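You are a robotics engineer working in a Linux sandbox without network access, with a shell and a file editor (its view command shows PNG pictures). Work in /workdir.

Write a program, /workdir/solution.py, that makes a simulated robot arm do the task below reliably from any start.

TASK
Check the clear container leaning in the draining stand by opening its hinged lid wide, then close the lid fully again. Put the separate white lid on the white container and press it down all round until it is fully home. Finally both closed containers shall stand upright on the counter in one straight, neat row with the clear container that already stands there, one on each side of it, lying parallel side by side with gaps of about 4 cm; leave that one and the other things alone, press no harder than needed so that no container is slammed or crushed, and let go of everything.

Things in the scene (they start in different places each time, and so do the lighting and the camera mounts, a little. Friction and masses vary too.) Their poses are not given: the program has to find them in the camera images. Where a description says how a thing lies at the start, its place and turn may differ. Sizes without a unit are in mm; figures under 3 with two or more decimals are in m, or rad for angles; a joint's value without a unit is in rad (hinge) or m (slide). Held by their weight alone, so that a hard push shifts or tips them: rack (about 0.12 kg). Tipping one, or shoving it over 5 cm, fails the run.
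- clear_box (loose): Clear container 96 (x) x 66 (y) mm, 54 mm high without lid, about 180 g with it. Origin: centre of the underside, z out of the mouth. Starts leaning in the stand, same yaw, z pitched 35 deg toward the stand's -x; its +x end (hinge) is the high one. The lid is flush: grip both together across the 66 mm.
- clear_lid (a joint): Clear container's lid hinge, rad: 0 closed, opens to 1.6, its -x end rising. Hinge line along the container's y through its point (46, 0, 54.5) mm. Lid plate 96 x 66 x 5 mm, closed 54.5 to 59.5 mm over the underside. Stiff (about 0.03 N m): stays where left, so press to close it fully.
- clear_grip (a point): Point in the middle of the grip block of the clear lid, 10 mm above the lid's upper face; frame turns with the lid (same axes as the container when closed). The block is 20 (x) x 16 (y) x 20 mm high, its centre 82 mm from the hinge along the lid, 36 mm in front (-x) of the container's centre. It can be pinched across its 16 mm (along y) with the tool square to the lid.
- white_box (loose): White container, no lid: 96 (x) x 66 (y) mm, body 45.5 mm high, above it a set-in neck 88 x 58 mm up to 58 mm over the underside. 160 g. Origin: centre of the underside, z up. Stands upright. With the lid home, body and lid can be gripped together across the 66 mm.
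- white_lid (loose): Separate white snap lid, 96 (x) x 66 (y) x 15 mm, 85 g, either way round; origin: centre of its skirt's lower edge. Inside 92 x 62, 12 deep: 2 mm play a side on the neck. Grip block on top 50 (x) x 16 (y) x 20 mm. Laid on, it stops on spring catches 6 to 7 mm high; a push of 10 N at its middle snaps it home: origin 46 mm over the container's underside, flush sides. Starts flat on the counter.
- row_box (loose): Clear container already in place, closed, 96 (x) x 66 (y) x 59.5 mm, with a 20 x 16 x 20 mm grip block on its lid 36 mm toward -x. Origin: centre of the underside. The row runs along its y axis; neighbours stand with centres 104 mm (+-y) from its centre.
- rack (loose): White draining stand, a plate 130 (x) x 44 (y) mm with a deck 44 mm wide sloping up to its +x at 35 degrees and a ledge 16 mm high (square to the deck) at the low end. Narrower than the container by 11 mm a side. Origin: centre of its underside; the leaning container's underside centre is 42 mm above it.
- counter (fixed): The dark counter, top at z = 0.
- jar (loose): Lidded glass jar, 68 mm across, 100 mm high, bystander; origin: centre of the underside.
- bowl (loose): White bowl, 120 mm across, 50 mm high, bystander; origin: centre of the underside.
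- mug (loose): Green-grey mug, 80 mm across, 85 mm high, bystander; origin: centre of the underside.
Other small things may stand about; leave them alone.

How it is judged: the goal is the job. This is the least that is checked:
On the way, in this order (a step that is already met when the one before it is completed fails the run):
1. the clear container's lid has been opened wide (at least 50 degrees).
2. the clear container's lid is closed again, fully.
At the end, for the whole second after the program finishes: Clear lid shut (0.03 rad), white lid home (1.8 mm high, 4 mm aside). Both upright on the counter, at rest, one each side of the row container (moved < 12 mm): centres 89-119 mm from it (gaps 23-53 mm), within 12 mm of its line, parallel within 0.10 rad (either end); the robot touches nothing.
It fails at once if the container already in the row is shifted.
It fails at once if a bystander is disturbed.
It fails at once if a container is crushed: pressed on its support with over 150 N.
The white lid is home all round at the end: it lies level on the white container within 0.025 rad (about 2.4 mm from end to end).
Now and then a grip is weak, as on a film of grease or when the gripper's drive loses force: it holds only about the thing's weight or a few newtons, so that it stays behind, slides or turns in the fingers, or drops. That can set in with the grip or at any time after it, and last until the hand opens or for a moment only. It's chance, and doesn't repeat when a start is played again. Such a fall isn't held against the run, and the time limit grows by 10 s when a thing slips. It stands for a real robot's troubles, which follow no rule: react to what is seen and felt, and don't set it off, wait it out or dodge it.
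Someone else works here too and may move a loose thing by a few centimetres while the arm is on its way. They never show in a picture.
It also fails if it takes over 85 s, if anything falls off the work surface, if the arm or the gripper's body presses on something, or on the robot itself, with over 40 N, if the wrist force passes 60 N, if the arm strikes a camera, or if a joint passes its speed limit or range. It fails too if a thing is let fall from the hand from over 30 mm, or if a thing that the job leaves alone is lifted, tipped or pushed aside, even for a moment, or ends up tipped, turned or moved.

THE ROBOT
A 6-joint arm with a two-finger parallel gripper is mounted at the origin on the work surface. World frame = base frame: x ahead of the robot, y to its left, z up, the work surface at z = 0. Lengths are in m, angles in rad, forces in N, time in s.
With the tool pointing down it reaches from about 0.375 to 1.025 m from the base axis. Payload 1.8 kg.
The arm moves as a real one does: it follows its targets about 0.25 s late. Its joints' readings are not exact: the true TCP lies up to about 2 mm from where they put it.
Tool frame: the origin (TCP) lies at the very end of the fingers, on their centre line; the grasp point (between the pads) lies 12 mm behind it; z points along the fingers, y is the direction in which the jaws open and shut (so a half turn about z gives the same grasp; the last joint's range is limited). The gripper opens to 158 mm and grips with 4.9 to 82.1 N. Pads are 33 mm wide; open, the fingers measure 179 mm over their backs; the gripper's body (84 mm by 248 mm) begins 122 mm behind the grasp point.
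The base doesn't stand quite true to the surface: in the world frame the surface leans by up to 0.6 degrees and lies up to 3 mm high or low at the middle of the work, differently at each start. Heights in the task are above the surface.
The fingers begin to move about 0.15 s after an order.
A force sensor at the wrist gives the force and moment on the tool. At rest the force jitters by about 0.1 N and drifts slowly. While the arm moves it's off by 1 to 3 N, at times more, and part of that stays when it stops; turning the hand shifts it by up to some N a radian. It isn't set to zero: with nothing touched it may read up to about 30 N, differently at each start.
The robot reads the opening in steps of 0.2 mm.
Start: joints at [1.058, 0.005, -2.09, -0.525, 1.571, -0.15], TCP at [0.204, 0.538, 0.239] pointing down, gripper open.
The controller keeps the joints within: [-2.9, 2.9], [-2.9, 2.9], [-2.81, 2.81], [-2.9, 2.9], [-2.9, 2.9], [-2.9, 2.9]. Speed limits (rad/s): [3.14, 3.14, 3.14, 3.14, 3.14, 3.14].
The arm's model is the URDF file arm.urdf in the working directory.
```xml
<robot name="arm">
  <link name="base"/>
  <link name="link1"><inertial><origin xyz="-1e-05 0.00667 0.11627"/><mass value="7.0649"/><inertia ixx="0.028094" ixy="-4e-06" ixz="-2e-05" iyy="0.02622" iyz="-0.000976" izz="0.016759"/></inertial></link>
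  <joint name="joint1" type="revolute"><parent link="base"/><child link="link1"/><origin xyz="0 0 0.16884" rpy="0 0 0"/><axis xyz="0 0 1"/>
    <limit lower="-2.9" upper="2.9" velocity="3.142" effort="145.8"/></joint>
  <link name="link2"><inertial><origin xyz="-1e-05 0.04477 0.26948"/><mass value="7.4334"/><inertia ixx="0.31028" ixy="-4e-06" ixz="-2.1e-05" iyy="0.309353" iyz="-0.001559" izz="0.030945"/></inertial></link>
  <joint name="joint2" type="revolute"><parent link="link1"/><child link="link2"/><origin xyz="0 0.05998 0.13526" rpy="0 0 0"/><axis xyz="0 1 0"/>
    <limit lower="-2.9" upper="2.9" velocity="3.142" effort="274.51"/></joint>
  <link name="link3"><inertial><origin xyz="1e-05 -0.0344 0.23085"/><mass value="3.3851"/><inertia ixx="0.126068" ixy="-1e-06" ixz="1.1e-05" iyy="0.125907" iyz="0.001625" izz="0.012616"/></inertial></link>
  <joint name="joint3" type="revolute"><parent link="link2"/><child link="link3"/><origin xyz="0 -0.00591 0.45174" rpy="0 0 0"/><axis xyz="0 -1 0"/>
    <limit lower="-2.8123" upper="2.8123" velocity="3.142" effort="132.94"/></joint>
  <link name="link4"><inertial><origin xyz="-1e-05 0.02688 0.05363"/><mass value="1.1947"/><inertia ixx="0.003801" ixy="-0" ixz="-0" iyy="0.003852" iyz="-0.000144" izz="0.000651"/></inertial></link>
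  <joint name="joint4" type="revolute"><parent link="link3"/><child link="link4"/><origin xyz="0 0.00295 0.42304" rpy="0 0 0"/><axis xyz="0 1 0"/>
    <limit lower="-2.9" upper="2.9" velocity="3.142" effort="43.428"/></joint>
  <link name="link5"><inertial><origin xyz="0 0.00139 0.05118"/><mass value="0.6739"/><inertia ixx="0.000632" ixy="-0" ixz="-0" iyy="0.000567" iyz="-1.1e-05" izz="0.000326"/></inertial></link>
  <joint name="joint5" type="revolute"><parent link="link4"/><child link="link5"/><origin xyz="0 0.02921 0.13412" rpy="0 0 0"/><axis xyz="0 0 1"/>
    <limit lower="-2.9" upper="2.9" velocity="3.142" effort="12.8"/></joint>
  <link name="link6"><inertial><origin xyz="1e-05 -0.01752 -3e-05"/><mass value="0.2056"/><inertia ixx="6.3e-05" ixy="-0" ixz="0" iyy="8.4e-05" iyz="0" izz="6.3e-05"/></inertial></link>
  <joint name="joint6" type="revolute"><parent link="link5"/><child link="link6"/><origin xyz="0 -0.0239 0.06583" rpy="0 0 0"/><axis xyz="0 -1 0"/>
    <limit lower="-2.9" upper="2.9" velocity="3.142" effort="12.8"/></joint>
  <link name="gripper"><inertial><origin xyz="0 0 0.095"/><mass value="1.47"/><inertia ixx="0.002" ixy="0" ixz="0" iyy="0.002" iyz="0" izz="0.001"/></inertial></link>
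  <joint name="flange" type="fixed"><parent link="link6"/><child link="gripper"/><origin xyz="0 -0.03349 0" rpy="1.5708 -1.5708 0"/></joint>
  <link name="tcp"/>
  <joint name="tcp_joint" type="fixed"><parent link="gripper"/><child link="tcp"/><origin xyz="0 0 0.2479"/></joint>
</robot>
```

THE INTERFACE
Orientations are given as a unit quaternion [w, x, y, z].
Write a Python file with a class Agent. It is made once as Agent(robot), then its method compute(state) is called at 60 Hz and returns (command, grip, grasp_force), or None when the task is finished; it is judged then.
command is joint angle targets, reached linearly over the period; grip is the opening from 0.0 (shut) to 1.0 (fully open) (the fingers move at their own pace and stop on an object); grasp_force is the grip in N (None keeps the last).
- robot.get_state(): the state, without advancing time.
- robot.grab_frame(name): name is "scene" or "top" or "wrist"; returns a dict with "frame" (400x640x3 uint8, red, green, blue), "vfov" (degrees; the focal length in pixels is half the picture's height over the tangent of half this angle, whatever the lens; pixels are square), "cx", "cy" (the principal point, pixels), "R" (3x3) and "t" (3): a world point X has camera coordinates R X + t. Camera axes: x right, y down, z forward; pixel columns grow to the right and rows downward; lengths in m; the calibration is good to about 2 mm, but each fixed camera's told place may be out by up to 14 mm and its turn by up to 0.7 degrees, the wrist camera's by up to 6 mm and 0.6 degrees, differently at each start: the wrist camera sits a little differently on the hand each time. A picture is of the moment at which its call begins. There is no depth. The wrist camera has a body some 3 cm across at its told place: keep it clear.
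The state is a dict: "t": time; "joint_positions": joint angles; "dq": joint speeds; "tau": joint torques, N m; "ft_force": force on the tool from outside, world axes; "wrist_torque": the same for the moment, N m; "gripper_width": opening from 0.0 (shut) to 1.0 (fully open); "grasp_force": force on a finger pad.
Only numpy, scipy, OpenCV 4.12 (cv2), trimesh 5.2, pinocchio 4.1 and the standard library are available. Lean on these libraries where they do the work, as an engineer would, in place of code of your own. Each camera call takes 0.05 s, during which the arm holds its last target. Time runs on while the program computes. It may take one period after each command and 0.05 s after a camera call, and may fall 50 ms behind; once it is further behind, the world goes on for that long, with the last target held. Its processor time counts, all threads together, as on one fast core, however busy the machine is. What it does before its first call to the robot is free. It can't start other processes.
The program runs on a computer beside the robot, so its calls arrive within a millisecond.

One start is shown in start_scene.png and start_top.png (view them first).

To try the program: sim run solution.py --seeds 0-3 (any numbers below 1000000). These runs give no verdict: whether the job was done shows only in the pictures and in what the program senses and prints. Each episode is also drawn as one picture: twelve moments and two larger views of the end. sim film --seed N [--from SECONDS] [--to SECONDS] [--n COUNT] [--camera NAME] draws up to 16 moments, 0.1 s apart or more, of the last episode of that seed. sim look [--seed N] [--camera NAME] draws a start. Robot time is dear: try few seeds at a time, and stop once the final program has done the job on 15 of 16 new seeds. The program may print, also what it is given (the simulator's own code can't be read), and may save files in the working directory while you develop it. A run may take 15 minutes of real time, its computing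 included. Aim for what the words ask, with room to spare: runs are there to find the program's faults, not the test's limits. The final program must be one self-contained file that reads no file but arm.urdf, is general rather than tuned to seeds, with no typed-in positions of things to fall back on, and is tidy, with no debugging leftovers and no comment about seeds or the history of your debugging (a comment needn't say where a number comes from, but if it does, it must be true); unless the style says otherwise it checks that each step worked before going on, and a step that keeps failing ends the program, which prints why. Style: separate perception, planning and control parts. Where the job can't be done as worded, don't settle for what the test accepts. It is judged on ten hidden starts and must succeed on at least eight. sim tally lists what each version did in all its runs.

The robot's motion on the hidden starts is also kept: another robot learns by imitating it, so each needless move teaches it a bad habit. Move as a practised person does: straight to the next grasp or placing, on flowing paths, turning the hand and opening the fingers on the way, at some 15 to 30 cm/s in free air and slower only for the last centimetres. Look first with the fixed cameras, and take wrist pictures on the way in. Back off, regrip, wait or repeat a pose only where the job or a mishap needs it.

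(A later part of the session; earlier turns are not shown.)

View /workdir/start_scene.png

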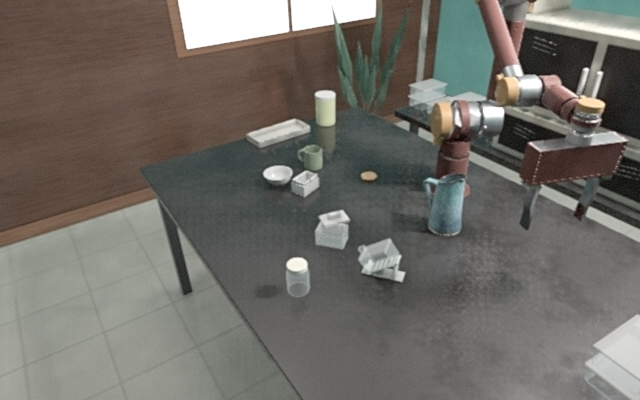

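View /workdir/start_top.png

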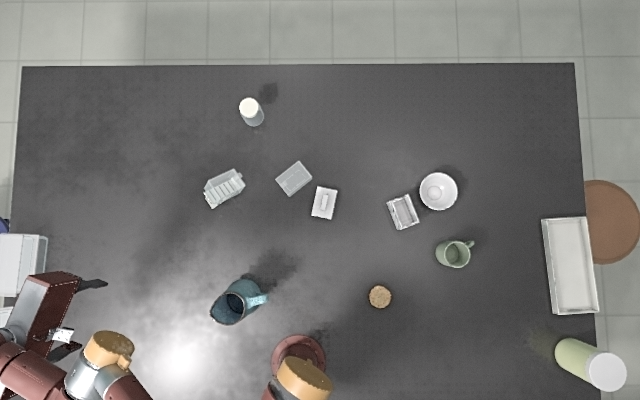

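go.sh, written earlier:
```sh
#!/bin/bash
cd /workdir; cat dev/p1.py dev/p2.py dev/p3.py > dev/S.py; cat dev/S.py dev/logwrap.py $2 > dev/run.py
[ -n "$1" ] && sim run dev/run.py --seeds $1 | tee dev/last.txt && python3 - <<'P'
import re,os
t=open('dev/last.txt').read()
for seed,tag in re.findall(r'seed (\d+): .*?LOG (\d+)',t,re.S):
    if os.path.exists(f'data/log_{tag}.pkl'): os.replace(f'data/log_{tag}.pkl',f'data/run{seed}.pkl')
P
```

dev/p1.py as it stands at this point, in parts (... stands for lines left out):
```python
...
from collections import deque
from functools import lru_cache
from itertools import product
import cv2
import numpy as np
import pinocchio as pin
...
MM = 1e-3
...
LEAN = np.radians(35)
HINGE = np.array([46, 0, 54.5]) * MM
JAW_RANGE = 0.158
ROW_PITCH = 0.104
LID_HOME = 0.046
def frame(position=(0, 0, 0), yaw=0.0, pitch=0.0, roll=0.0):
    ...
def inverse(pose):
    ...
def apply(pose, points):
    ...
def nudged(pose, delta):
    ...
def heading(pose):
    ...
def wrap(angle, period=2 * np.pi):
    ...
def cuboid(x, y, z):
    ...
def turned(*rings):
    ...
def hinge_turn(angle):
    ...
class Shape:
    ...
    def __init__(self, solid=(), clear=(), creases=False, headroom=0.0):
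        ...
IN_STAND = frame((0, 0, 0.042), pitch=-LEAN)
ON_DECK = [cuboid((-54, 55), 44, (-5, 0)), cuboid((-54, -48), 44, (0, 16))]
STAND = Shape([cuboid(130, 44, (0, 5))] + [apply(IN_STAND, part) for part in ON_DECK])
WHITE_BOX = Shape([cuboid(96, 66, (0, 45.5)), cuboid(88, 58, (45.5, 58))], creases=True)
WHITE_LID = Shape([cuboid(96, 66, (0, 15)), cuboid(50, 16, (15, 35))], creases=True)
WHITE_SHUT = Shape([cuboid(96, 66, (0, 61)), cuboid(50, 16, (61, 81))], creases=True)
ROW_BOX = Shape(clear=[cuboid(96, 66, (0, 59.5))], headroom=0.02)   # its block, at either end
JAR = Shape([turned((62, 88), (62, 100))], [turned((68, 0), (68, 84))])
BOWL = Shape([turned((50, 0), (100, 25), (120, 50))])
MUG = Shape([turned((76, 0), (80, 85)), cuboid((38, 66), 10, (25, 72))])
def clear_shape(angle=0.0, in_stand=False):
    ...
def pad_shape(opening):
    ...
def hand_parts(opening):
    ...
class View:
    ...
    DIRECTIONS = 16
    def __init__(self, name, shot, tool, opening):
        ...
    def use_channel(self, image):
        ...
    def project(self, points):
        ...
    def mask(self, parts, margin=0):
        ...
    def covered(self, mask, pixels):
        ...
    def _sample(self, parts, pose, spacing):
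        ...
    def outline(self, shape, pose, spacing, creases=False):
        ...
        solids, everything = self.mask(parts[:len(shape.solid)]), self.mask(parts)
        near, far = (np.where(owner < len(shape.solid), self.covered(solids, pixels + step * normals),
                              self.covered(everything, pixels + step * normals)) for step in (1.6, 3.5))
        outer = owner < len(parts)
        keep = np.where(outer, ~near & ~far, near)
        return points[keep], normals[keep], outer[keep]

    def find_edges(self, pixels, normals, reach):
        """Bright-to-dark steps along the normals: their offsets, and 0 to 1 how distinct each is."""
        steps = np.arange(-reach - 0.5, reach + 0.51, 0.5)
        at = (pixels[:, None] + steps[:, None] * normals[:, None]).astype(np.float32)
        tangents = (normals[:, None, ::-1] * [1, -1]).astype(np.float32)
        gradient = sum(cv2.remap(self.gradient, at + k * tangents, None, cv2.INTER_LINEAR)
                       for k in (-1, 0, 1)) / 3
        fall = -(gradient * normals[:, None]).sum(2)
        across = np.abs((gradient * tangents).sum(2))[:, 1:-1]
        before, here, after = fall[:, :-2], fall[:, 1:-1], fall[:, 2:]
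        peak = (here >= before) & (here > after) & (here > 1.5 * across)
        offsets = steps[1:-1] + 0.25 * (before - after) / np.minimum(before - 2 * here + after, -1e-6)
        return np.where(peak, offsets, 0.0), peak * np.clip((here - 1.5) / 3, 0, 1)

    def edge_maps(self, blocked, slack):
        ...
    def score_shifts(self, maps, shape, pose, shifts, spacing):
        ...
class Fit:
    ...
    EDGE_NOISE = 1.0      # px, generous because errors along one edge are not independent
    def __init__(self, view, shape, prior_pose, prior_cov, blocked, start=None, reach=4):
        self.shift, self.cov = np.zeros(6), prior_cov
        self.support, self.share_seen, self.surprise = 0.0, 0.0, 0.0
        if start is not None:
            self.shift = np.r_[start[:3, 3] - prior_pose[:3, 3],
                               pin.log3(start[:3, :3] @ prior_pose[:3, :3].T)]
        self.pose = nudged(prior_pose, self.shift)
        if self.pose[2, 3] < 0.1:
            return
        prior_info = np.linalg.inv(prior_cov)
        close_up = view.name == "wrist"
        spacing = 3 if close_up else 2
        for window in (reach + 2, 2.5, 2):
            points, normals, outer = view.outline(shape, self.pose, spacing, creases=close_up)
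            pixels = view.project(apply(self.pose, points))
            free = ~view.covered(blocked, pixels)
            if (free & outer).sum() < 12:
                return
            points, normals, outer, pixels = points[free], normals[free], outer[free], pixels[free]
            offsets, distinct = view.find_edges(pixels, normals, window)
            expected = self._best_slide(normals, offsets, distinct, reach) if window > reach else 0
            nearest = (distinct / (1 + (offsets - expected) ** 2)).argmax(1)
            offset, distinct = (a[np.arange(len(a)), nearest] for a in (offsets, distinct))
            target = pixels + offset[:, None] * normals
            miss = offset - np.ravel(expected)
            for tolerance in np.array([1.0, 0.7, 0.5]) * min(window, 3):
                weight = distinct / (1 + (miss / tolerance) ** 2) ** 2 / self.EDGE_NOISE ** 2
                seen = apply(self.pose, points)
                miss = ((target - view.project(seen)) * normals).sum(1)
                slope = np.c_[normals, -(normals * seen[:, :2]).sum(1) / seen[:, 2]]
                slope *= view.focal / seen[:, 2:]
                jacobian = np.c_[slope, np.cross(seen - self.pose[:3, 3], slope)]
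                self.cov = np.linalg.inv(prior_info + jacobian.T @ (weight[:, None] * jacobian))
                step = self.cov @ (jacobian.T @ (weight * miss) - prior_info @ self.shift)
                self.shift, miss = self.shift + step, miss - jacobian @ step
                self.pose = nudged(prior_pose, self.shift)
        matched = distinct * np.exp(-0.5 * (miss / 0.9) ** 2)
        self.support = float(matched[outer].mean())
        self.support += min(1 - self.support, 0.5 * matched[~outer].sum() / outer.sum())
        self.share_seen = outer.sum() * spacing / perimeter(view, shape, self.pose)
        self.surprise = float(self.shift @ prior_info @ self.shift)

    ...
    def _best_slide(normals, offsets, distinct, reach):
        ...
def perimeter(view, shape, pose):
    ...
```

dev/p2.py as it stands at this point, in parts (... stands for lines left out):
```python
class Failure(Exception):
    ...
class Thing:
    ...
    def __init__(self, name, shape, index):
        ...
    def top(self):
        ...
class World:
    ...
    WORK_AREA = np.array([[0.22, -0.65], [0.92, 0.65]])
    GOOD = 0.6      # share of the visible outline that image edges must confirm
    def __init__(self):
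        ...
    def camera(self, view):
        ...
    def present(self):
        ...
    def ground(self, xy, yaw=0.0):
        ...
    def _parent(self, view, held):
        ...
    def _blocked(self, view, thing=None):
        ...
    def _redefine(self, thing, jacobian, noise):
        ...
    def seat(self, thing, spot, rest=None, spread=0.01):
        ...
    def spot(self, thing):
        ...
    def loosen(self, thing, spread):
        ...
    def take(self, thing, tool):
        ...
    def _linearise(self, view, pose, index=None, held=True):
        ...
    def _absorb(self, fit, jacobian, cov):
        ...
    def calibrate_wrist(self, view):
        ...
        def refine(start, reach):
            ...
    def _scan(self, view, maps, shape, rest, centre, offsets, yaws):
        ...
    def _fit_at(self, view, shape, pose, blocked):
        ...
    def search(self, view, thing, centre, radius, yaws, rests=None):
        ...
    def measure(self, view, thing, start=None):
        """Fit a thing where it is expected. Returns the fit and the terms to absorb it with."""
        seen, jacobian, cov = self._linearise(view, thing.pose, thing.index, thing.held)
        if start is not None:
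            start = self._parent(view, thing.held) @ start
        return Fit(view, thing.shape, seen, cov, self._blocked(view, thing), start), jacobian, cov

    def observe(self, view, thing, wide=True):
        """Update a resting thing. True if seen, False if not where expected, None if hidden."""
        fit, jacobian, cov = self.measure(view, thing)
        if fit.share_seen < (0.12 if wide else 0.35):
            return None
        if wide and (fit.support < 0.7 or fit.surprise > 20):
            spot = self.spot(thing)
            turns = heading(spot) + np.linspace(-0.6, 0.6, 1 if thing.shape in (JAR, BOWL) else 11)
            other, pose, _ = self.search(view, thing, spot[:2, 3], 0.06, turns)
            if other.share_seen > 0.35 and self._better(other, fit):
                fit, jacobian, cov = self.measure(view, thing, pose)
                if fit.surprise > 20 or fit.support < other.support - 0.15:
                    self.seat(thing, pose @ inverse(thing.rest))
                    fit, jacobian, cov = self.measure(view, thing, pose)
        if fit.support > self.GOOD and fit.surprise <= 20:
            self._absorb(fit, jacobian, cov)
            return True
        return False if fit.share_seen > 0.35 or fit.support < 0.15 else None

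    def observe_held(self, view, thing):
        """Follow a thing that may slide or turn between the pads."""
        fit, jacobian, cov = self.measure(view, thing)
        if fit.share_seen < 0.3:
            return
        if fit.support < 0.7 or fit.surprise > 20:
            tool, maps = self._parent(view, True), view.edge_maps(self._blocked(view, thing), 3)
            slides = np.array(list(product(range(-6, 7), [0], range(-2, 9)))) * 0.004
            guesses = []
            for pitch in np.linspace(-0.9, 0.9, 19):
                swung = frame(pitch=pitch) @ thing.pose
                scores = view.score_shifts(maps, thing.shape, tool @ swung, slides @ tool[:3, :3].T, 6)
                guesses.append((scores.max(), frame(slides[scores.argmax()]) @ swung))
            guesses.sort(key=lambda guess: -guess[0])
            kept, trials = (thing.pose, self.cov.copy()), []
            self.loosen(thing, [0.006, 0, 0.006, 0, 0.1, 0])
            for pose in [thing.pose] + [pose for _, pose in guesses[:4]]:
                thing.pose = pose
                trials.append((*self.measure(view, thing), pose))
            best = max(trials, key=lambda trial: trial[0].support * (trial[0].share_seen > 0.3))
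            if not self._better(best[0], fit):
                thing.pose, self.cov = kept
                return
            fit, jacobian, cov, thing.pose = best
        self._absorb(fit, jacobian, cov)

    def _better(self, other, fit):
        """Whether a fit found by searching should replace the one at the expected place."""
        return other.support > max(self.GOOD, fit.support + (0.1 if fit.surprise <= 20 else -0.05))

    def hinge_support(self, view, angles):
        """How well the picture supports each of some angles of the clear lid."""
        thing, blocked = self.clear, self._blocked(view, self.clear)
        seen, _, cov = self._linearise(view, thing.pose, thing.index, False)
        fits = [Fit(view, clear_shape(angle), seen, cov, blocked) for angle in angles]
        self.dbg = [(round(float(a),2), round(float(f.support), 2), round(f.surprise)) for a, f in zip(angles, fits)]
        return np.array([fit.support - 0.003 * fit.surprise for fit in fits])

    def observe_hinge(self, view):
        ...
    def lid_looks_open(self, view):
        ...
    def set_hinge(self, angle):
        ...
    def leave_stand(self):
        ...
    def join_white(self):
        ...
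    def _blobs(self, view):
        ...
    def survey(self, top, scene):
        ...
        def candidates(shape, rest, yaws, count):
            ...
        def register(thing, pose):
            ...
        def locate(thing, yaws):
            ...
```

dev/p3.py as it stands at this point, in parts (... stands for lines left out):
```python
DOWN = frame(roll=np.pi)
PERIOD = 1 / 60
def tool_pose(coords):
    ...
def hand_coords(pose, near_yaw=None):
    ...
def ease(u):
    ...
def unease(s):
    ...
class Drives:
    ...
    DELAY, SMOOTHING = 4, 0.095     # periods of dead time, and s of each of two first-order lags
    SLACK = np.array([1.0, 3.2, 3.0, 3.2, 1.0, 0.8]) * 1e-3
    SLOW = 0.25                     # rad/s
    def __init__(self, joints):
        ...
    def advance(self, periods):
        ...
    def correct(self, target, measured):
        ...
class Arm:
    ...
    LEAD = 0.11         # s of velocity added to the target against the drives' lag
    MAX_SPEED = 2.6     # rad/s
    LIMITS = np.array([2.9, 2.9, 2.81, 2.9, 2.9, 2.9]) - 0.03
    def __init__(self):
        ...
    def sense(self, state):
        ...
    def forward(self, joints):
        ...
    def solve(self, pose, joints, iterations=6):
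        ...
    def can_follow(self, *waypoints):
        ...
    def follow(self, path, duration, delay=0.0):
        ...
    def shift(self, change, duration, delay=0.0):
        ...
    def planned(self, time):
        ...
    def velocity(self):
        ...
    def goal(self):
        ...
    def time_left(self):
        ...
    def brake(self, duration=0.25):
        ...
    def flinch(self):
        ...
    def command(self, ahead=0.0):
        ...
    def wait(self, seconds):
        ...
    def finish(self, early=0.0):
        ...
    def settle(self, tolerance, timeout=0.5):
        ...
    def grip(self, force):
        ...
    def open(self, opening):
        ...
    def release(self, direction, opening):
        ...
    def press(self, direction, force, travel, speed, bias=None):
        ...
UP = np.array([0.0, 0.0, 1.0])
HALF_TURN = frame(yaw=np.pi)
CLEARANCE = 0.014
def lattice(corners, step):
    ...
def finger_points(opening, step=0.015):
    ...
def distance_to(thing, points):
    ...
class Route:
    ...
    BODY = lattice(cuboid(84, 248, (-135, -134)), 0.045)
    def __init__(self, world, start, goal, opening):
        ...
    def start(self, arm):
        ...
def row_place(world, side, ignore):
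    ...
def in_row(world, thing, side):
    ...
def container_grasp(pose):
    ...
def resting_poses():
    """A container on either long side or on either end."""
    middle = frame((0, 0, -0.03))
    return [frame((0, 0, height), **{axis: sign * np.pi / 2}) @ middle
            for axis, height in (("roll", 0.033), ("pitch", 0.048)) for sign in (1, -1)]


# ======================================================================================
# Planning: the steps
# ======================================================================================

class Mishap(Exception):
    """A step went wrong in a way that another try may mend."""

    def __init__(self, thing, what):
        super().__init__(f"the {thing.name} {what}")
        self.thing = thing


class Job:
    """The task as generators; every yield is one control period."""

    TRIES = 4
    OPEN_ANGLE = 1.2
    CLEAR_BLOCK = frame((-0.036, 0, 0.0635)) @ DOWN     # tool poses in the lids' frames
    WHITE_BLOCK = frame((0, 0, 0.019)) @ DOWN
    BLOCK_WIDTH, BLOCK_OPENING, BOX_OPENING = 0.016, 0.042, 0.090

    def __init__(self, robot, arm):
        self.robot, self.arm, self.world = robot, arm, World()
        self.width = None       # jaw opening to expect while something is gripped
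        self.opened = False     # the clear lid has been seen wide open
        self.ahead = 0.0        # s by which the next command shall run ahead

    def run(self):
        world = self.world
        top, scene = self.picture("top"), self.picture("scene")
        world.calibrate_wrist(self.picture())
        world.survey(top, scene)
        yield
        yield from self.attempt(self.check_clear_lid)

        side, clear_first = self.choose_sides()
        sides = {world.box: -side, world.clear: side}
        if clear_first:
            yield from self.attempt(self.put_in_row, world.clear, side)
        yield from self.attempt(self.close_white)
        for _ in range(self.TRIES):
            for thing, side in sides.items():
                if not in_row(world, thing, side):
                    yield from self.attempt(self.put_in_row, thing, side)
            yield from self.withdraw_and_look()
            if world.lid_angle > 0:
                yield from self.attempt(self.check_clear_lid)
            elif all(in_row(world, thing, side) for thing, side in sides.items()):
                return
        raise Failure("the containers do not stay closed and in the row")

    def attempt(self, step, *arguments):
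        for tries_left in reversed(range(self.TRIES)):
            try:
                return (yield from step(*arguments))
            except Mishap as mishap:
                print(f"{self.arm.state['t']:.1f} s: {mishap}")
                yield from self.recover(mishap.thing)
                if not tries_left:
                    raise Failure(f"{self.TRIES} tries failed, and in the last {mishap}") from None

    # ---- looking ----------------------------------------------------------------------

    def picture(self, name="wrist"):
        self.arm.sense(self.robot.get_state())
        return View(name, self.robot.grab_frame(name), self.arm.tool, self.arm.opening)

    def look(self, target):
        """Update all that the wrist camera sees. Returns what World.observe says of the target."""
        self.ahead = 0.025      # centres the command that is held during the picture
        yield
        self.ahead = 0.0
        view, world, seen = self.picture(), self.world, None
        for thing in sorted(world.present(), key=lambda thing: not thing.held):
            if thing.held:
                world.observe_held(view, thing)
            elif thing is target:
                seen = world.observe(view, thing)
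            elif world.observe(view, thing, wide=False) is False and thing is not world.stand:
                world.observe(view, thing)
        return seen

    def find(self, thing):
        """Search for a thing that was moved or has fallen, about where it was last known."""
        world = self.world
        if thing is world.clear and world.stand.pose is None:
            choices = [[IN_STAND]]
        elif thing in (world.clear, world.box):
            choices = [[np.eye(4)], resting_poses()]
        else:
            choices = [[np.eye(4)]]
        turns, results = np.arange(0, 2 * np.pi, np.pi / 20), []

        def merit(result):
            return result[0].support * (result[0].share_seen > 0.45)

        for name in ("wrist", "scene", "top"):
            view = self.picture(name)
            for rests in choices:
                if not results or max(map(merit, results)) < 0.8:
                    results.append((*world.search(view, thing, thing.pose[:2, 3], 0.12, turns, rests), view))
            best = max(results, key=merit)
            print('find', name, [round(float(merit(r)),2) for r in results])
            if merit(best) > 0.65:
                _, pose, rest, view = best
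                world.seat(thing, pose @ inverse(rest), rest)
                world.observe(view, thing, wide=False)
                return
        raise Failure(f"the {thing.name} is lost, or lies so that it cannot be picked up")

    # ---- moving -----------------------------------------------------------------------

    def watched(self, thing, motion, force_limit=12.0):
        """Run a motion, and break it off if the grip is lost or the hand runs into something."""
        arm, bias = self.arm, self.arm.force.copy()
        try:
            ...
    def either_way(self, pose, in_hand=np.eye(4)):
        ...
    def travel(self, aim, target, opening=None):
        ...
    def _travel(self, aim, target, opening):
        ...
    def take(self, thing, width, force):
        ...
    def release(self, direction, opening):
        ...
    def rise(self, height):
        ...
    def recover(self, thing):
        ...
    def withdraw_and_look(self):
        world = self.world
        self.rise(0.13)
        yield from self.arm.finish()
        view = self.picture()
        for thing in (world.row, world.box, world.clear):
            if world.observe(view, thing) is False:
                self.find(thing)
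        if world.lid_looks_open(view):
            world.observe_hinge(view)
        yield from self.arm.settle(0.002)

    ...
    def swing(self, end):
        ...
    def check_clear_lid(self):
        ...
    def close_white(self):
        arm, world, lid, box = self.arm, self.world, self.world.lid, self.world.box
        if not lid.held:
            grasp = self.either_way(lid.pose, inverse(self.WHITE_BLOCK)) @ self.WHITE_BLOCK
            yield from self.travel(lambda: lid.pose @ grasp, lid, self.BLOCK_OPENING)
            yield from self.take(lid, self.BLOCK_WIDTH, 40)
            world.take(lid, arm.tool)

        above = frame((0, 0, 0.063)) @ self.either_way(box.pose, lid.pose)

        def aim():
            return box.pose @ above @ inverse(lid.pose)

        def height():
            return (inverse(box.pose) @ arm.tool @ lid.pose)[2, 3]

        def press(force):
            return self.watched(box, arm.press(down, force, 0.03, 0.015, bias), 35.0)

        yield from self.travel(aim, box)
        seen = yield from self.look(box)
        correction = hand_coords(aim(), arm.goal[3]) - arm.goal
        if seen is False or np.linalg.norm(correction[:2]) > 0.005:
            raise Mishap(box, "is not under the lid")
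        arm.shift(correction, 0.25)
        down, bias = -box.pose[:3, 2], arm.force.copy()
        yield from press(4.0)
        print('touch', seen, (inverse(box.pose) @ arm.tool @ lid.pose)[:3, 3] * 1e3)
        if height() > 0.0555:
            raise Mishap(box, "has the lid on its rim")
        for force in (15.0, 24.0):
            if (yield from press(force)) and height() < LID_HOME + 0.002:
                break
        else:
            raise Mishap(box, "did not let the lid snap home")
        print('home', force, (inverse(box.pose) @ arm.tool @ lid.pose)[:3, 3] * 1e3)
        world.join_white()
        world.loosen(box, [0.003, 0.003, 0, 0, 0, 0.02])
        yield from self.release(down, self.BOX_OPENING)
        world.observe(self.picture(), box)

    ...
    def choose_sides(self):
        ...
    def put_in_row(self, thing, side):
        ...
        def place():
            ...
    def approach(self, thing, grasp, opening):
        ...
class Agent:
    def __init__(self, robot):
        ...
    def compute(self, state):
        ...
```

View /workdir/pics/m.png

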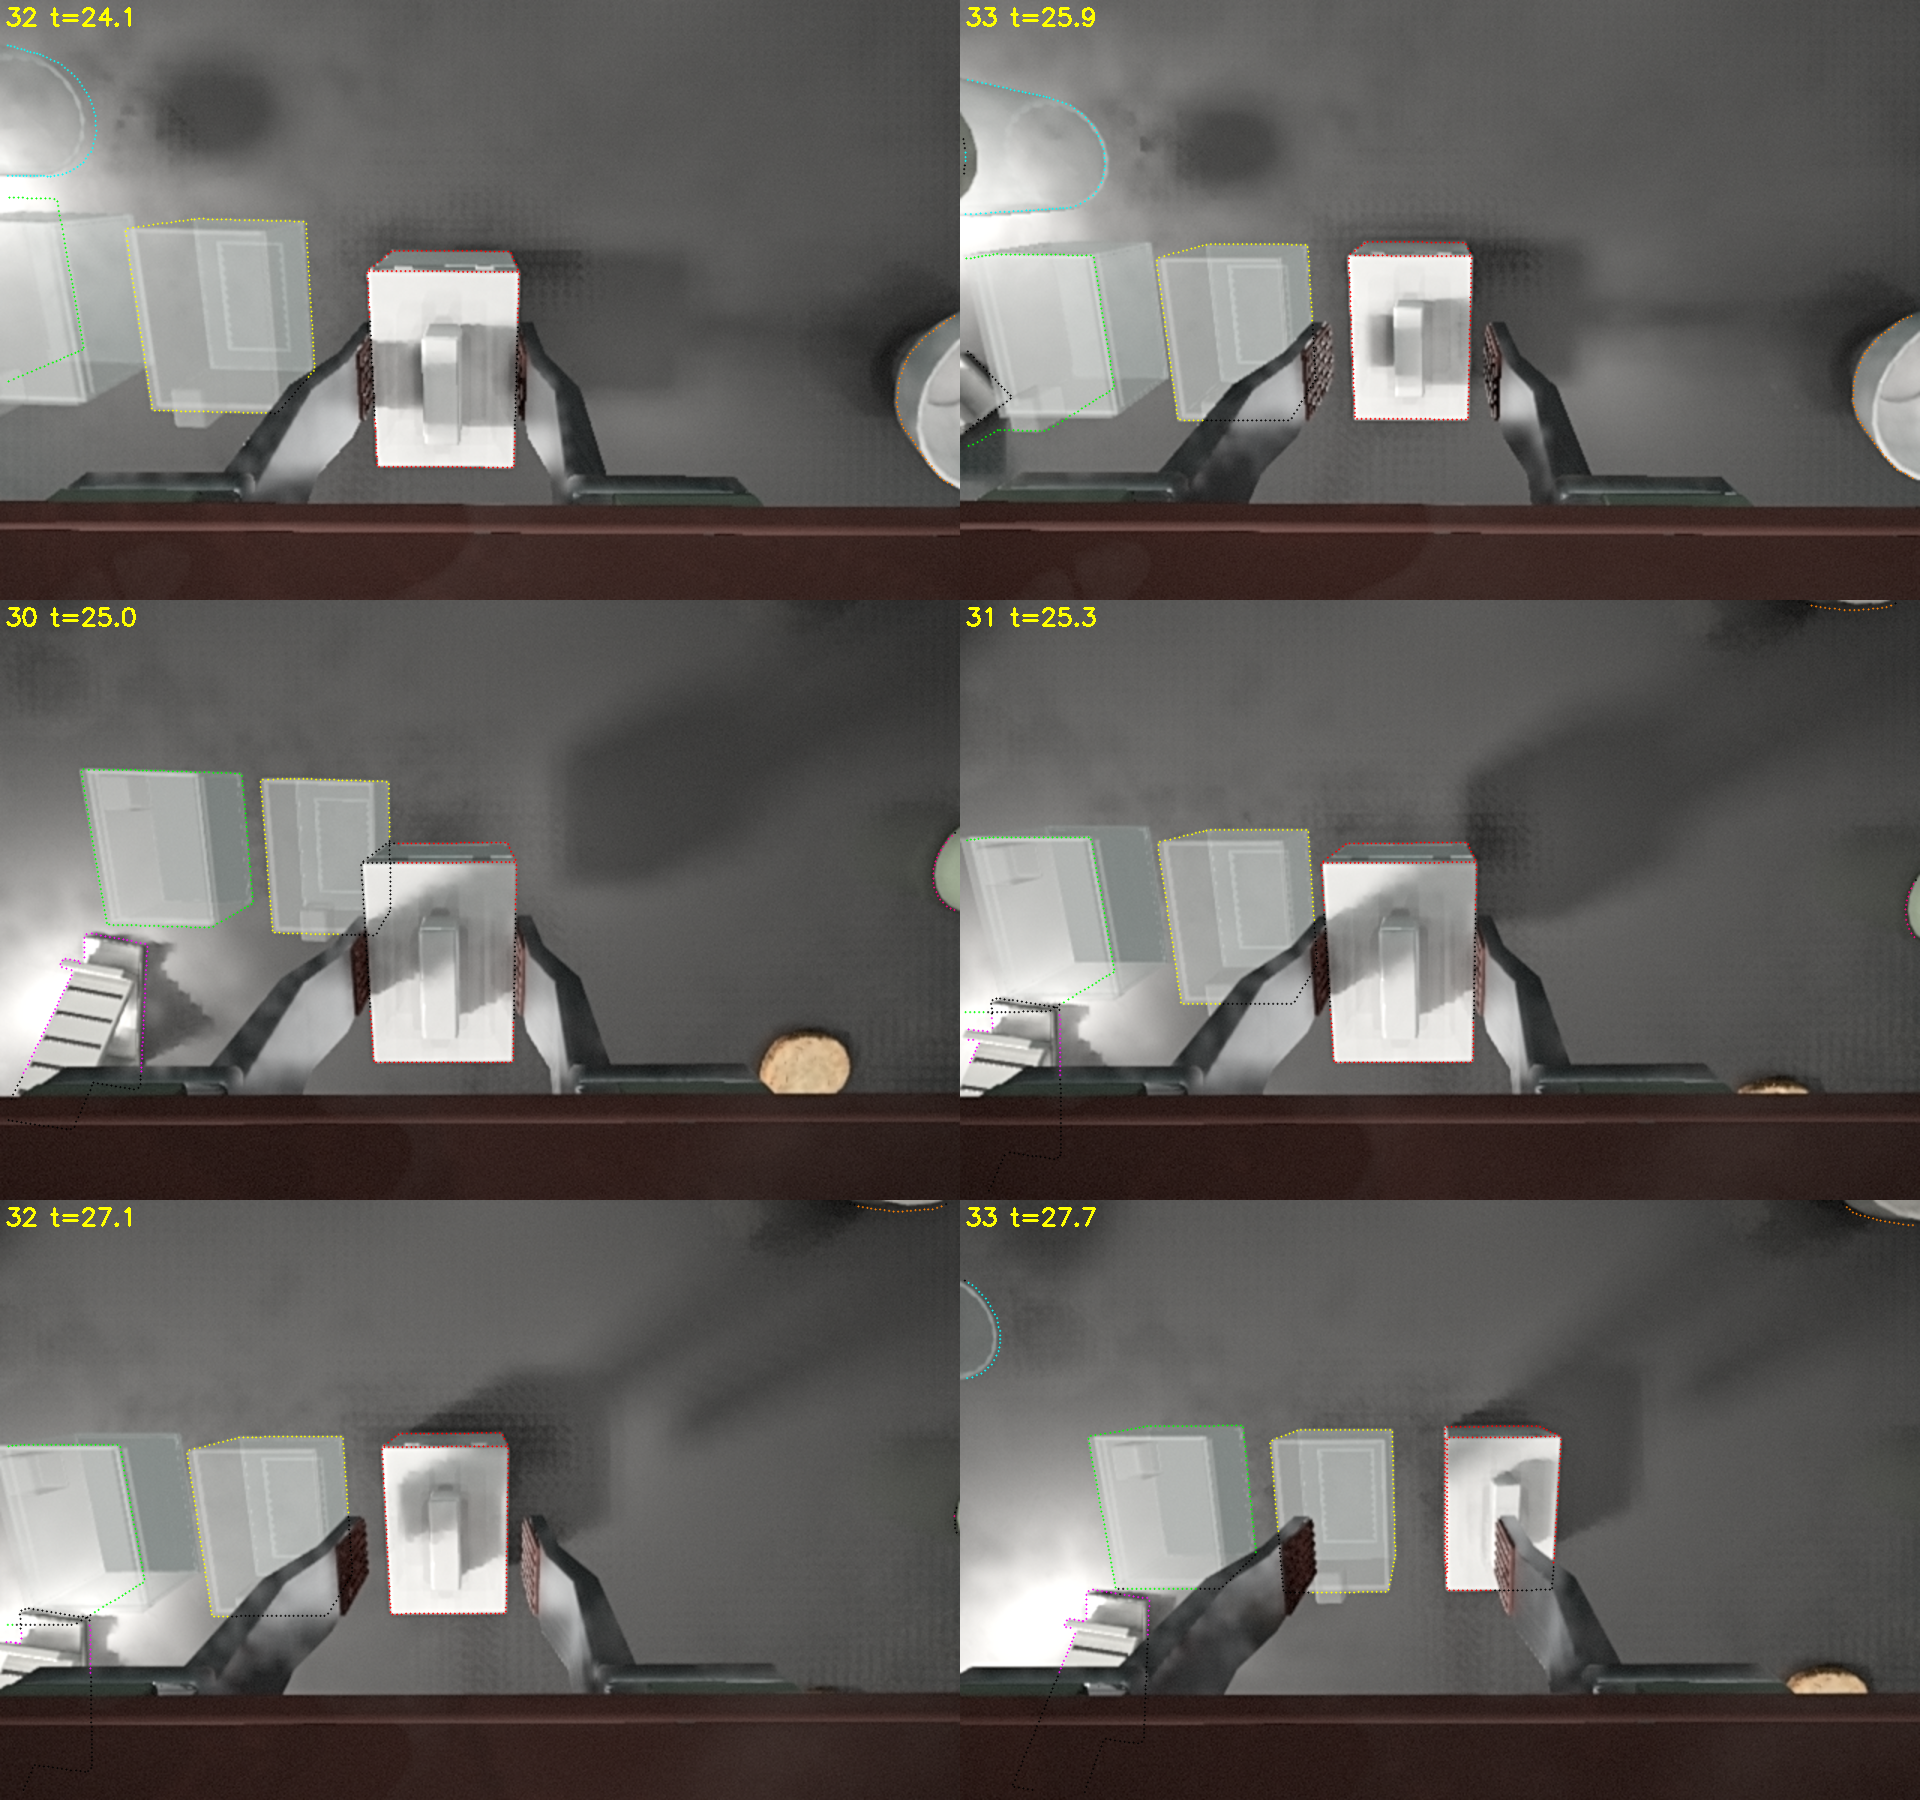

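```bash
cd /workdir; python3 - <<'E'
s=open('dev/p1.py').read()
s=s.replace('''    def find_edges(self, pixels, normals, reach):
        """Bright-to-dark steps along the normals: their offsets, and 0 to 1 how distinct each is."""
''','''    def find_edges(self, pixels, normals, reach, clear):
        """Bright-to-dark steps along the normals: their offsets, and 0 to 1 how distinct each is.

        Against glare a clear thing may be the darker side, so there either sense counts.
        """
''').replace('''        across = np.abs(''','''        if clear:
            beyond = (pixels + 6 * normals)[:, None].astype(np.float32)
            fall = np.where(cv2.remap(self.image, beyond, None, cv2.INTER_LINEAR) > 150, np.abs(fall), fall)
        across = np.abs(''').replace("view.find_edges(pixels, normals, window)","view.find_edges(pixels, normals, window, close_up and bool(shape.clear))")
open('dev/p1.py','w').write(s)
s=open('dev/p2.py').read()
a=s.index('    def observe(self'); b=s.index('    def observe_held')
s=s[:a]+'''    def observe(self, view, thing, wide=True):
        """Update a resting thing. True if seen, False if not where expected, None if hidden."""
        fit, jacobian, cov = self.measure(view, thing)
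        if fit.share_seen < (0.12 if wide else 0.35):
            return None
        if wide and (fit.support < 0.7 or fit.surprise > 20):
            spot = self.spot(thing)
            turns = heading(spot) + (np.zeros(1) if thing.shape in (JAR, BOWL) else np.linspace(-0.6, 0.6, 11))
            other, pose, _ = self.search(view, thing, spot[:2, 3], 0.06, turns)
            if other.share_seen > 0.5 and self._better(thing, other, fit):
                fit, jacobian, cov = self.measure(view, thing, pose)
                if fit.surprise > 20 or fit.support < other.support - 0.15:
                    self.seat(thing, pose @ inverse(thing.rest))
                    fit, jacobian, cov = self.measure(view, thing, pose)
        if fit.support > self.GOOD and fit.surprise <= 20:
            self._absorb(fit, jacobian, cov)
            return True
        return False if fit.support < (0.5 if fit.share_seen > 0.35 else 0.15) or fit.surprise > 20 else None

'''+s[b:]
a=s.index('    def _better'); b=s.index('    def hinge_support')
s=s[:a]+'''    def convincing(self, thing):
        """Support needed to believe in a new place; less where solid and clear parts overlap."""
        return 0.7 if thing.shape.solid and thing.shape.clear else 0.82

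    def _better(self, thing, other, fit):
        """Whether a fit found by searching should replace the one at the expected place."""
        return other.support > max(self.convincing(thing), fit.support + (0.2 if fit.surprise <= 20 else -0.05))

'''+s[b:]
s=s.replace("self._better(best[0], fit)","self._better(thing, best[0], fit)")
open('dev/p2.py','w').write(s)
s=open('dev/p3.py').read()
a=s.index("        turns, results = np"); b=s.index("    # ---- moving")
s=s[:a]+'''        turns, results = np.arange(0, 2 * np.pi, np.pi / 20), []

        def merit(result):
            return result[0].support * (result[0].share_seen > 0.5)

        for name in ("wrist", "scene", "top"):
            view = self.picture(name)
            for rests in choices:
                if max(map(merit, results), default=0) < 0.9:
                    results.append((*world.search(view, thing, thing.pose[:2, 3], 0.12, turns, rests), view))
            best = max(results, key=merit)
            print('find', name, [round(float(merit(r)),2) for r in results])
            if merit(best) > world.convincing(thing):
                break
        if merit(best) < world.GOOD:
            raise Failure(f"the {thing.name} is lost, or lies so that it cannot be picked up")
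        _, pose, rest, view = best
        world.seat(thing, pose @ inverse(rest), rest)
        world.observe(view, thing, wide=False)

'''+s[b:]
s=s.replace('''            if world.observe(view, thing) is False:
                self.find(thing)
        if world.lid''','''            if world.observe(view, thing) is False and not any(
                    world.observe(self.picture(name), thing, wide=False) for name in ("top", "scene")):
                self.find(thing)
        if world.lid''')
s=s.replace('''        if height() > 0.0555:''','''        laid = height()
        if laid > 0.0555:''').replace("height() < LID_HOME + 0.002:","height() < min(laid - 0.003, LID_HOME + 0.003):")
open('dev/p3.py','w').write(s)
E
python3 dev/rep.py 5 ticks 19 23 3 | cut -c1-150 | grep -E "press|release"; dev/go.sh 8-15 | grep -v -E "LOG|drawn|hinge \[|ajar"
```

```text
19.86 [ 448.1 -243.7   83.2] 1.69 -0.04 err [1.1 0.  0.2] F [ 0.5 -0.2  0.4] w 15.7 g 40.0 close_white/press
19.91 [ 447.6 -243.6   82.3] 1.69 -0.04 err [0.7 0.1 0. ] F [ 0.5 -0.2 -0.1] w 15.7 g 40.0 close_white/press
19.96 [ 447.6 -243.6   82. ] 1.69 -0.04 err [0.6 0.  0.3] F [-0.1 -0.2  0.4] w 15.7 g 40.0 close_white/press
20.01 [ 447.9 -243.9   81.6] 1.69 -0.04 err [ 0.9 -0.3  0.6] F [ 0.6 -0.6  0.7] w 15.7 g 40.0 close_white/press
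20.06 [ 447.7 -244.    80.7] 1.69 -0.04 err [ 0.8 -0.4  0.5] F [ 0.1 -0.3  0.2] w 15.7 g 40.0 close_white/press
20.11 [ 447.5 -243.7   79.6] 1.69 -0.04 err [ 0.5 -0.1  0.2] F [ 0.2 -0.1  0.5] w 15.7 g 40.0 close_white/press
20.16 [ 447.2 -243.5   78.6] 1.69 -0.04 err [0.3 0.1 0. ] F [0.3 0.2 0.3] w 15.7 g 40.0 close_white/press
20.21 [ 447.1 -243.5   77.7] 1.69 -0.04 err [ 0.2  0.1 -0.1] F [0.4 0.  0.4] w 15.7 g 40.0 close_white/press
20.26 [ 447.2 -243.6   76.9] 1.69 -0.04 err [ 0.2  0.  -0.1] F [ 0.3 -0.2  0.6] w 15.7 g 40.0 close_white/press
20.31 [ 447.2 -243.6   76.2] 1.69 -0.04 err [ 0.2 -0.  -0.1] F [0.2 0.1 0.5] w 15.7 g 40.0 close_white/press
20.36 [ 447.2 -243.6   75.4] 1.69 -0.04 err [ 0.2 -0.  -0.1] F [ 0.3 -0.3  0.5] w 15.7 g 40.0 close_white/press
20.41 [ 447.1 -243.6   74.6] 1.69 -0.04 err [ 0.2  0.  -0.1] F [ 0.4 -0.1  0.2] w 15.7 g 40.0 close_white/press
20.46 [ 447.1 -243.6   73.8] 1.69 -0.04 err [ 0.2 -0.1 -0.1] F [ 0.5 -0.2  0.7] w 15.7 g 40.0 close_white/press
20.51 [ 447.3 -244.    73.4] 1.69 -0.04 err [ 0.3 -0.5  0.2] F [ 0.7 -0.5  1. ] w 15.7 g 40.0 close_white/press
20.56 [ 447.5 -244.1   72.8] 1.69 -0.04 err [ 0.5 -0.6  0.3] F [ 1.  -0.8  1.5] w 15.7 g 40.0 close_white/press
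20.61 [ 447.4 -243.8   71.8] 1.69 -0.04 err [ 0.4 -0.3  0.1] F [ 1.  -0.   0.7] w 15.7 g 40.0 close_white/press
20.66 [ 447.1 -243.6   70.8] 1.69 -0.04 err [ 0.1 -0.1 -0.1] F [-0.2 -0.4  2.6] w 15.7 g 40.0 close_white/press
20.71 [ 447.6 -243.7   70.5] 1.69 -0.04 err [ 0.6 -0.1  0.3] F [-0.8 -0.1  5.2] w 15.7 g 40.0 close_white/press
20.76 [ 448.3 -243.9   70.3] 1.69 -0.04 err [ 1.3 -0.4  0.9] F [-0.4  0.6  7.7] w 15.7 g 40.0 close_white/press
20.81 [ 448.7 -244.2   70.2] 1.69 -0.04 err [ 1.7 -0.7  1.3] F [-1.2  0.8  9.7] w 15.7 g 40.0 close_white/press
20.86 [ 448.9 -244.3   70.1] 1.69 -0.04 err [ 2.  -0.8  1.6] F [-1.   0.9 10. ] w 15.7 g 40.0 close_white/press
20.91 [ 449.2 -244.5   70. ] 1.69 -0.04 err [ 2.3 -1.   1.9] F [-0.7  0.7 10.1] w 15.7 g 40.0 close_white/press
20.96 [ 449.4 -244.5   69.6] 1.69 -0.04 err [ 2.4 -1.   1.8] F [0.5 0.3 7.1] w 15.7 g 40.0 close_white/press
21.01 [ 449.1 -244.1   68.9] 1.69 -0.04 err [ 2.2 -0.6  1.5] F [1.5 0.5 5.2] w 15.7 g 40.0 close_white/press
21.06 [ 448.3 -243.9   67.9] 1.69 -0.04 err [ 1.4 -0.4  0.9] F [1.5 0.1 3.2] w 15.7 g 40.0 close_white/press
21.11 [ 447.7 -243.8   66.9] 1.69 -0.04 err [ 0.7 -0.3  0.4] F [-0.3  1.5  7.1] w 15.7 g 40.0 close_white/press
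21.16 [ 448.  -244.3   66.9] 1.69 -0.04 err [ 1.  -0.8  1. ] F [0.1 0.7 6.9] w 15.7 g 40.0 close_white/press
21.21 [ 448.5 -244.7   66.7] 1.69 -0.04 err [ 1.5 -1.2  1.4] F [-0.3  1.2 10. ] w 15.7 g 40.0 close_white/press
21.26 [ 448.9 -245.2   66.6] 1.69 -0.04 err [ 2.  -1.7  1.9] F [-0.4  2.  12.6] w 15.7 g 40.0 close_white/press
21.31 [ 449.4 -245.5   66.6] 1.69 -0.04 err [ 2.4 -2.1  2.4] F [-0.5  2.  13.4] w 15.7 g 40.0 close_white/press
21.36 [ 449.7 -245.9   66.5] 1.69 -0.04 err [ 2.7 -2.4  2.7] F [-0.6  2.3 14.7] w 15.7 g 40.0 close_white/press
21.41 [ 449.9 -246.2   66.4] 1.69 -0.03 err [ 3.  -2.7  3. ] F [-0.9  2.5 15.6] w 15.7 g 40.0 close_white/press
21.46 [ 450.1 -246.5   66.4] 1.69 -0.03 err [ 3.1 -3.   3.3] F [-0.9  2.6 15.9] w 15.7 g 40.0 close_white/press
21.51 [ 450.2 -246.7   66.4] 1.69 -0.03 err [ 3.3 -3.2  3.5] F [-1.1  2.4 16.1] w 15.7 g 40.0 close_white/release/release/wait
21.56 [ 450.3 -246.8   66.3] 1.69 -0.03 err [ 3.4 -3.4  3.6] F [-1.1  2.4 16.4] w 15.7 g 40.0 close_white/release/release/wait
21.61 [ 450.4 -246.9   66.3] 1.69 -0.03 err [ 3.5 -3.5  3.7] F [-1.2  2.2 16.9] w 15.7 g 40.0 close_white/release/release/wait
21.66 [ 450.4 -246.9   66.3] 1.69 -0.03 err [ 3.4 -3.5  3.3] F [ 0.1  1.3 14.3] w 15.7 g 40.0 close_white/release/release/wait
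21.71 [ 450.1 -246.6   66.5] 1.69 -0.03 err [ 3.2 -3.1  2.4] F [ 2.1 -0.5  7.4] w 15.7 g 40.0 close_white/release/release/wait
21.76 [ 449.3 -245.8   66.7] 1.69 -0.04 err [ 2.3 -2.3  1.5] F [ 1.4 -0.5  6.1] w 15.7 g 40.0 close_white/release/release/wait
21.81 [ 448.9 -245.6   66.7] 1.69 -0.04 err [ 2.  -2.1  0.9] F [1.1 0.  6.7] w 15.7 g 40.0 close_white/release/release/wait
21.86 [ 447.5 -244.4   65.5] 1.69 -0.04 err [ 0.6 -0.9 -0.8] F [ 1.5 -0.7  1.9] w 19.4 g 0.0 close_white/release/release/open
21.91 [ 445.6 -242.5   64.3] 1.69 -0.05 err [-1.4  1.  -2.7] F [-0.1  1.2 -0.7] w 20.8 g 0.2 close_white/release/release/open
21.96 [ 445.6 -242.6   65.4] 1.69 -0.05 err [-1.4  0.9 -2.5] F [0.8 0.1 0.8] w 21.5 g 0.0 close_white/release/release/open
22.01 [ 445.9 -243.1   67.2] 1.69 -0.04 err [-1.   0.5 -1.7] F [ 0.8 -0.9  2. ] w 21.7 g 0.0 close_white/release/release/open
22.06 [ 445.8 -242.6   68.1] 1.69 -0.04 err [-1.2  0.9 -1.5] F [ 0.6 -0.   1.5] w 28.2 g 0.0 close_white/release/release/open
22.11 [ 445.4 -242.5   68.4] 1.69 -0.04 err [-1.6  1.1 -1.6] F [0.3 0.3 1. ] w 40.2 g 0.0 close_white/release/release/open
22.16 [ 445.4 -242.6   68.7] 1.69 -0.04 err [-1.6  0.9 -1.4] F [0.3 0.1 1. ] w 54.3 g 0.0 close_white/release/release/open
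22.21 [ 445.9 -242.8   69.1] 1.69 -0.04 err [-1.1  0.8 -1.1] F [1.  0.3 1. ] w 68.9 g 0.0 close_white/release/release/open
22.26 [ 446.2 -243.2   69.5] 1.69 -0.04 err [-0.8  0.3 -0.8] F [0.5 0.2 1.3] w 81.8 g 0.0 close_white/release/release/open
seed 8: ran (30.82 s, 0.57 s of it while the program computed)
  peaks (forces smoothed over 0.04 s; joint_speed as a share of its limit): {'wrist_N': 18.87, 'joint_speed': 0.72}; upsets: ['white_box was moved 16 mm at 18.9 s']
  printed:
    down [  -0.76593955 -105.53469777    1.10148987]
    touch True [-1.74500668 -0.51869536 57.72916895]
    20.5 s: the white container has the lid on its rim
    find wrist [1.0]
    touch True [-1.32339019 -0.38568936 51.0758177 ]
    home 15.0 [-3.67645766 -0.74104271 45.40474126]
    down [ -0.63373644 103.18976597   0.89996472]
seed 9: ran (28.45 s, 0.57 s of it while the program computed)
  peaks (forces smoothed over 0.04 s; joint_speed as a share of its limit): {'wrist_N': 14.79, 'joint_speed': 0.6}; upsets: ['white_box was moved 22 mm at 18.1 s']
  printed:
    down [  0.62908483 103.02665323   0.51985976]
    touch True [ 0.34102247 -1.50168346 51.47519582]
    home 15.0 [-0.60039393 -3.22529476 46.81952303]
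    down [   0.56312438 -104.98433566    0.28184907]
seed 10: ran (31.32 s, 0.6 s of it while the program computed)
  peaks (forces smoothed over 0.04 s; joint_speed as a share of its limit): {'wrist_N': 17.31, 'joint_speed': 0.61}
  printed:
    down [  -1.24467668 -104.89044516   -0.10537429]
    18.0 s: the white lid slipped out of the fingers
    find wrist [0.99]
    touch True [-0.25586448 -1.47786245 51.88265838]
    home 15.0 [-0.3769168  -3.37304155 46.23739353]
    down [ -2.30242001 102.79753738  -0.1346515 ]
seed 11: ran (28.92 s, 0.54 s of it while the program computed)
  peaks (forces smoothed over 0.04 s; joint_speed as a share of its limit): {'wrist_N': 17.26, 'joint_speed': 0.52}
  printed:
    down [ 2.79456297e-01 -1.05231650e+02 -2.77228116e-02]
    touch True [-0.82207242 -1.28534218 51.27692748]
    home 15.0 [-2.30432751 -3.13152735 45.67553878]
    down [  0.49565727 102.52210071   6.09474102]
seed 12: ran (28.64 s, 0.42 s of it while the program computed)
  peaks (forces smoothed over 0.04 s; joint_speed as a share of its limit): {'wrist_N': 16.3, 'joint_speed': 0.57}
  printed:
    down [  -0.67342858 -105.17624496   -0.30237929]
    touch True [-4.35164775e-02 -7.10063680e-01  4.87089345e+01]
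    home 15.0 [ 1.84707603 -2.27872851 43.26749774]
    down [ -0.7259568  102.43451552   0.91070439]
seed 13: ran (26.96 s, 0.59 s of it while the program computed)
  peaks (forces smoothed over 0.04 s; joint_speed as a share of its limit): {'wrist_N': 17.86, 'joint_speed': 0.63}; upsets: ['white_box was moved 32 mm at 15.2 s']
  printed:
    down [  -0.51660213 -104.29525836    1.8446332 ]
    touch True [ 0.7676018  -0.8010684  51.74068291]
    home 15.0 [ 2.3211196  -1.83740003 45.92693825]
    down [ -0.95092212 104.47931289   1.54644118]
seed 14: ran (35.21 s, 0.56 s of it while the program computed)
  peaks (forces smoothed over 0.04 s; joint_speed as a share of its limit): {'wrist_N': 22.81, 'joint_speed': 0.51}
  printed:
    down [ -1.88666179 102.80077347   1.54898218]
    touch True [ 0.25063723 -0.59083156 47.09605066]
    23.6 s: the white container did not let the lid snap home
    find wrist [0.92]
    touch True [-4.27568240e-02 -1.28737834e+00  5.30247476e+01]
    home 15.0 [ 1.1605107  -2.87079165 47.27214224]
    down [   2.01890577 -104.39963535    1.51369874]
seed 15: ran (32.46 s, 0.61 s of it while the program computed)
  peaks (forces smoothed over 0.04 s; joint_speed as a share of its limit): {'wrist_N': 16.54, 'joint_speed': 0.48}
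  printed:
    down [  -1.47855057 -104.84346489   -2.47245854]
    touch True [ 1.31501008  0.86923096 57.12028175]
    21.2 s: the white container has the lid on its rim
    find wrist [0.98]
    touch True [-1.75201078e+00  6.34183108e-03  4.97705868e+01]
    home 15.0 [-2.51141181 -0.10069005 44.3321059 ]
    down [ -1.28443729 103.25913125   0.47216616]
8 run
```

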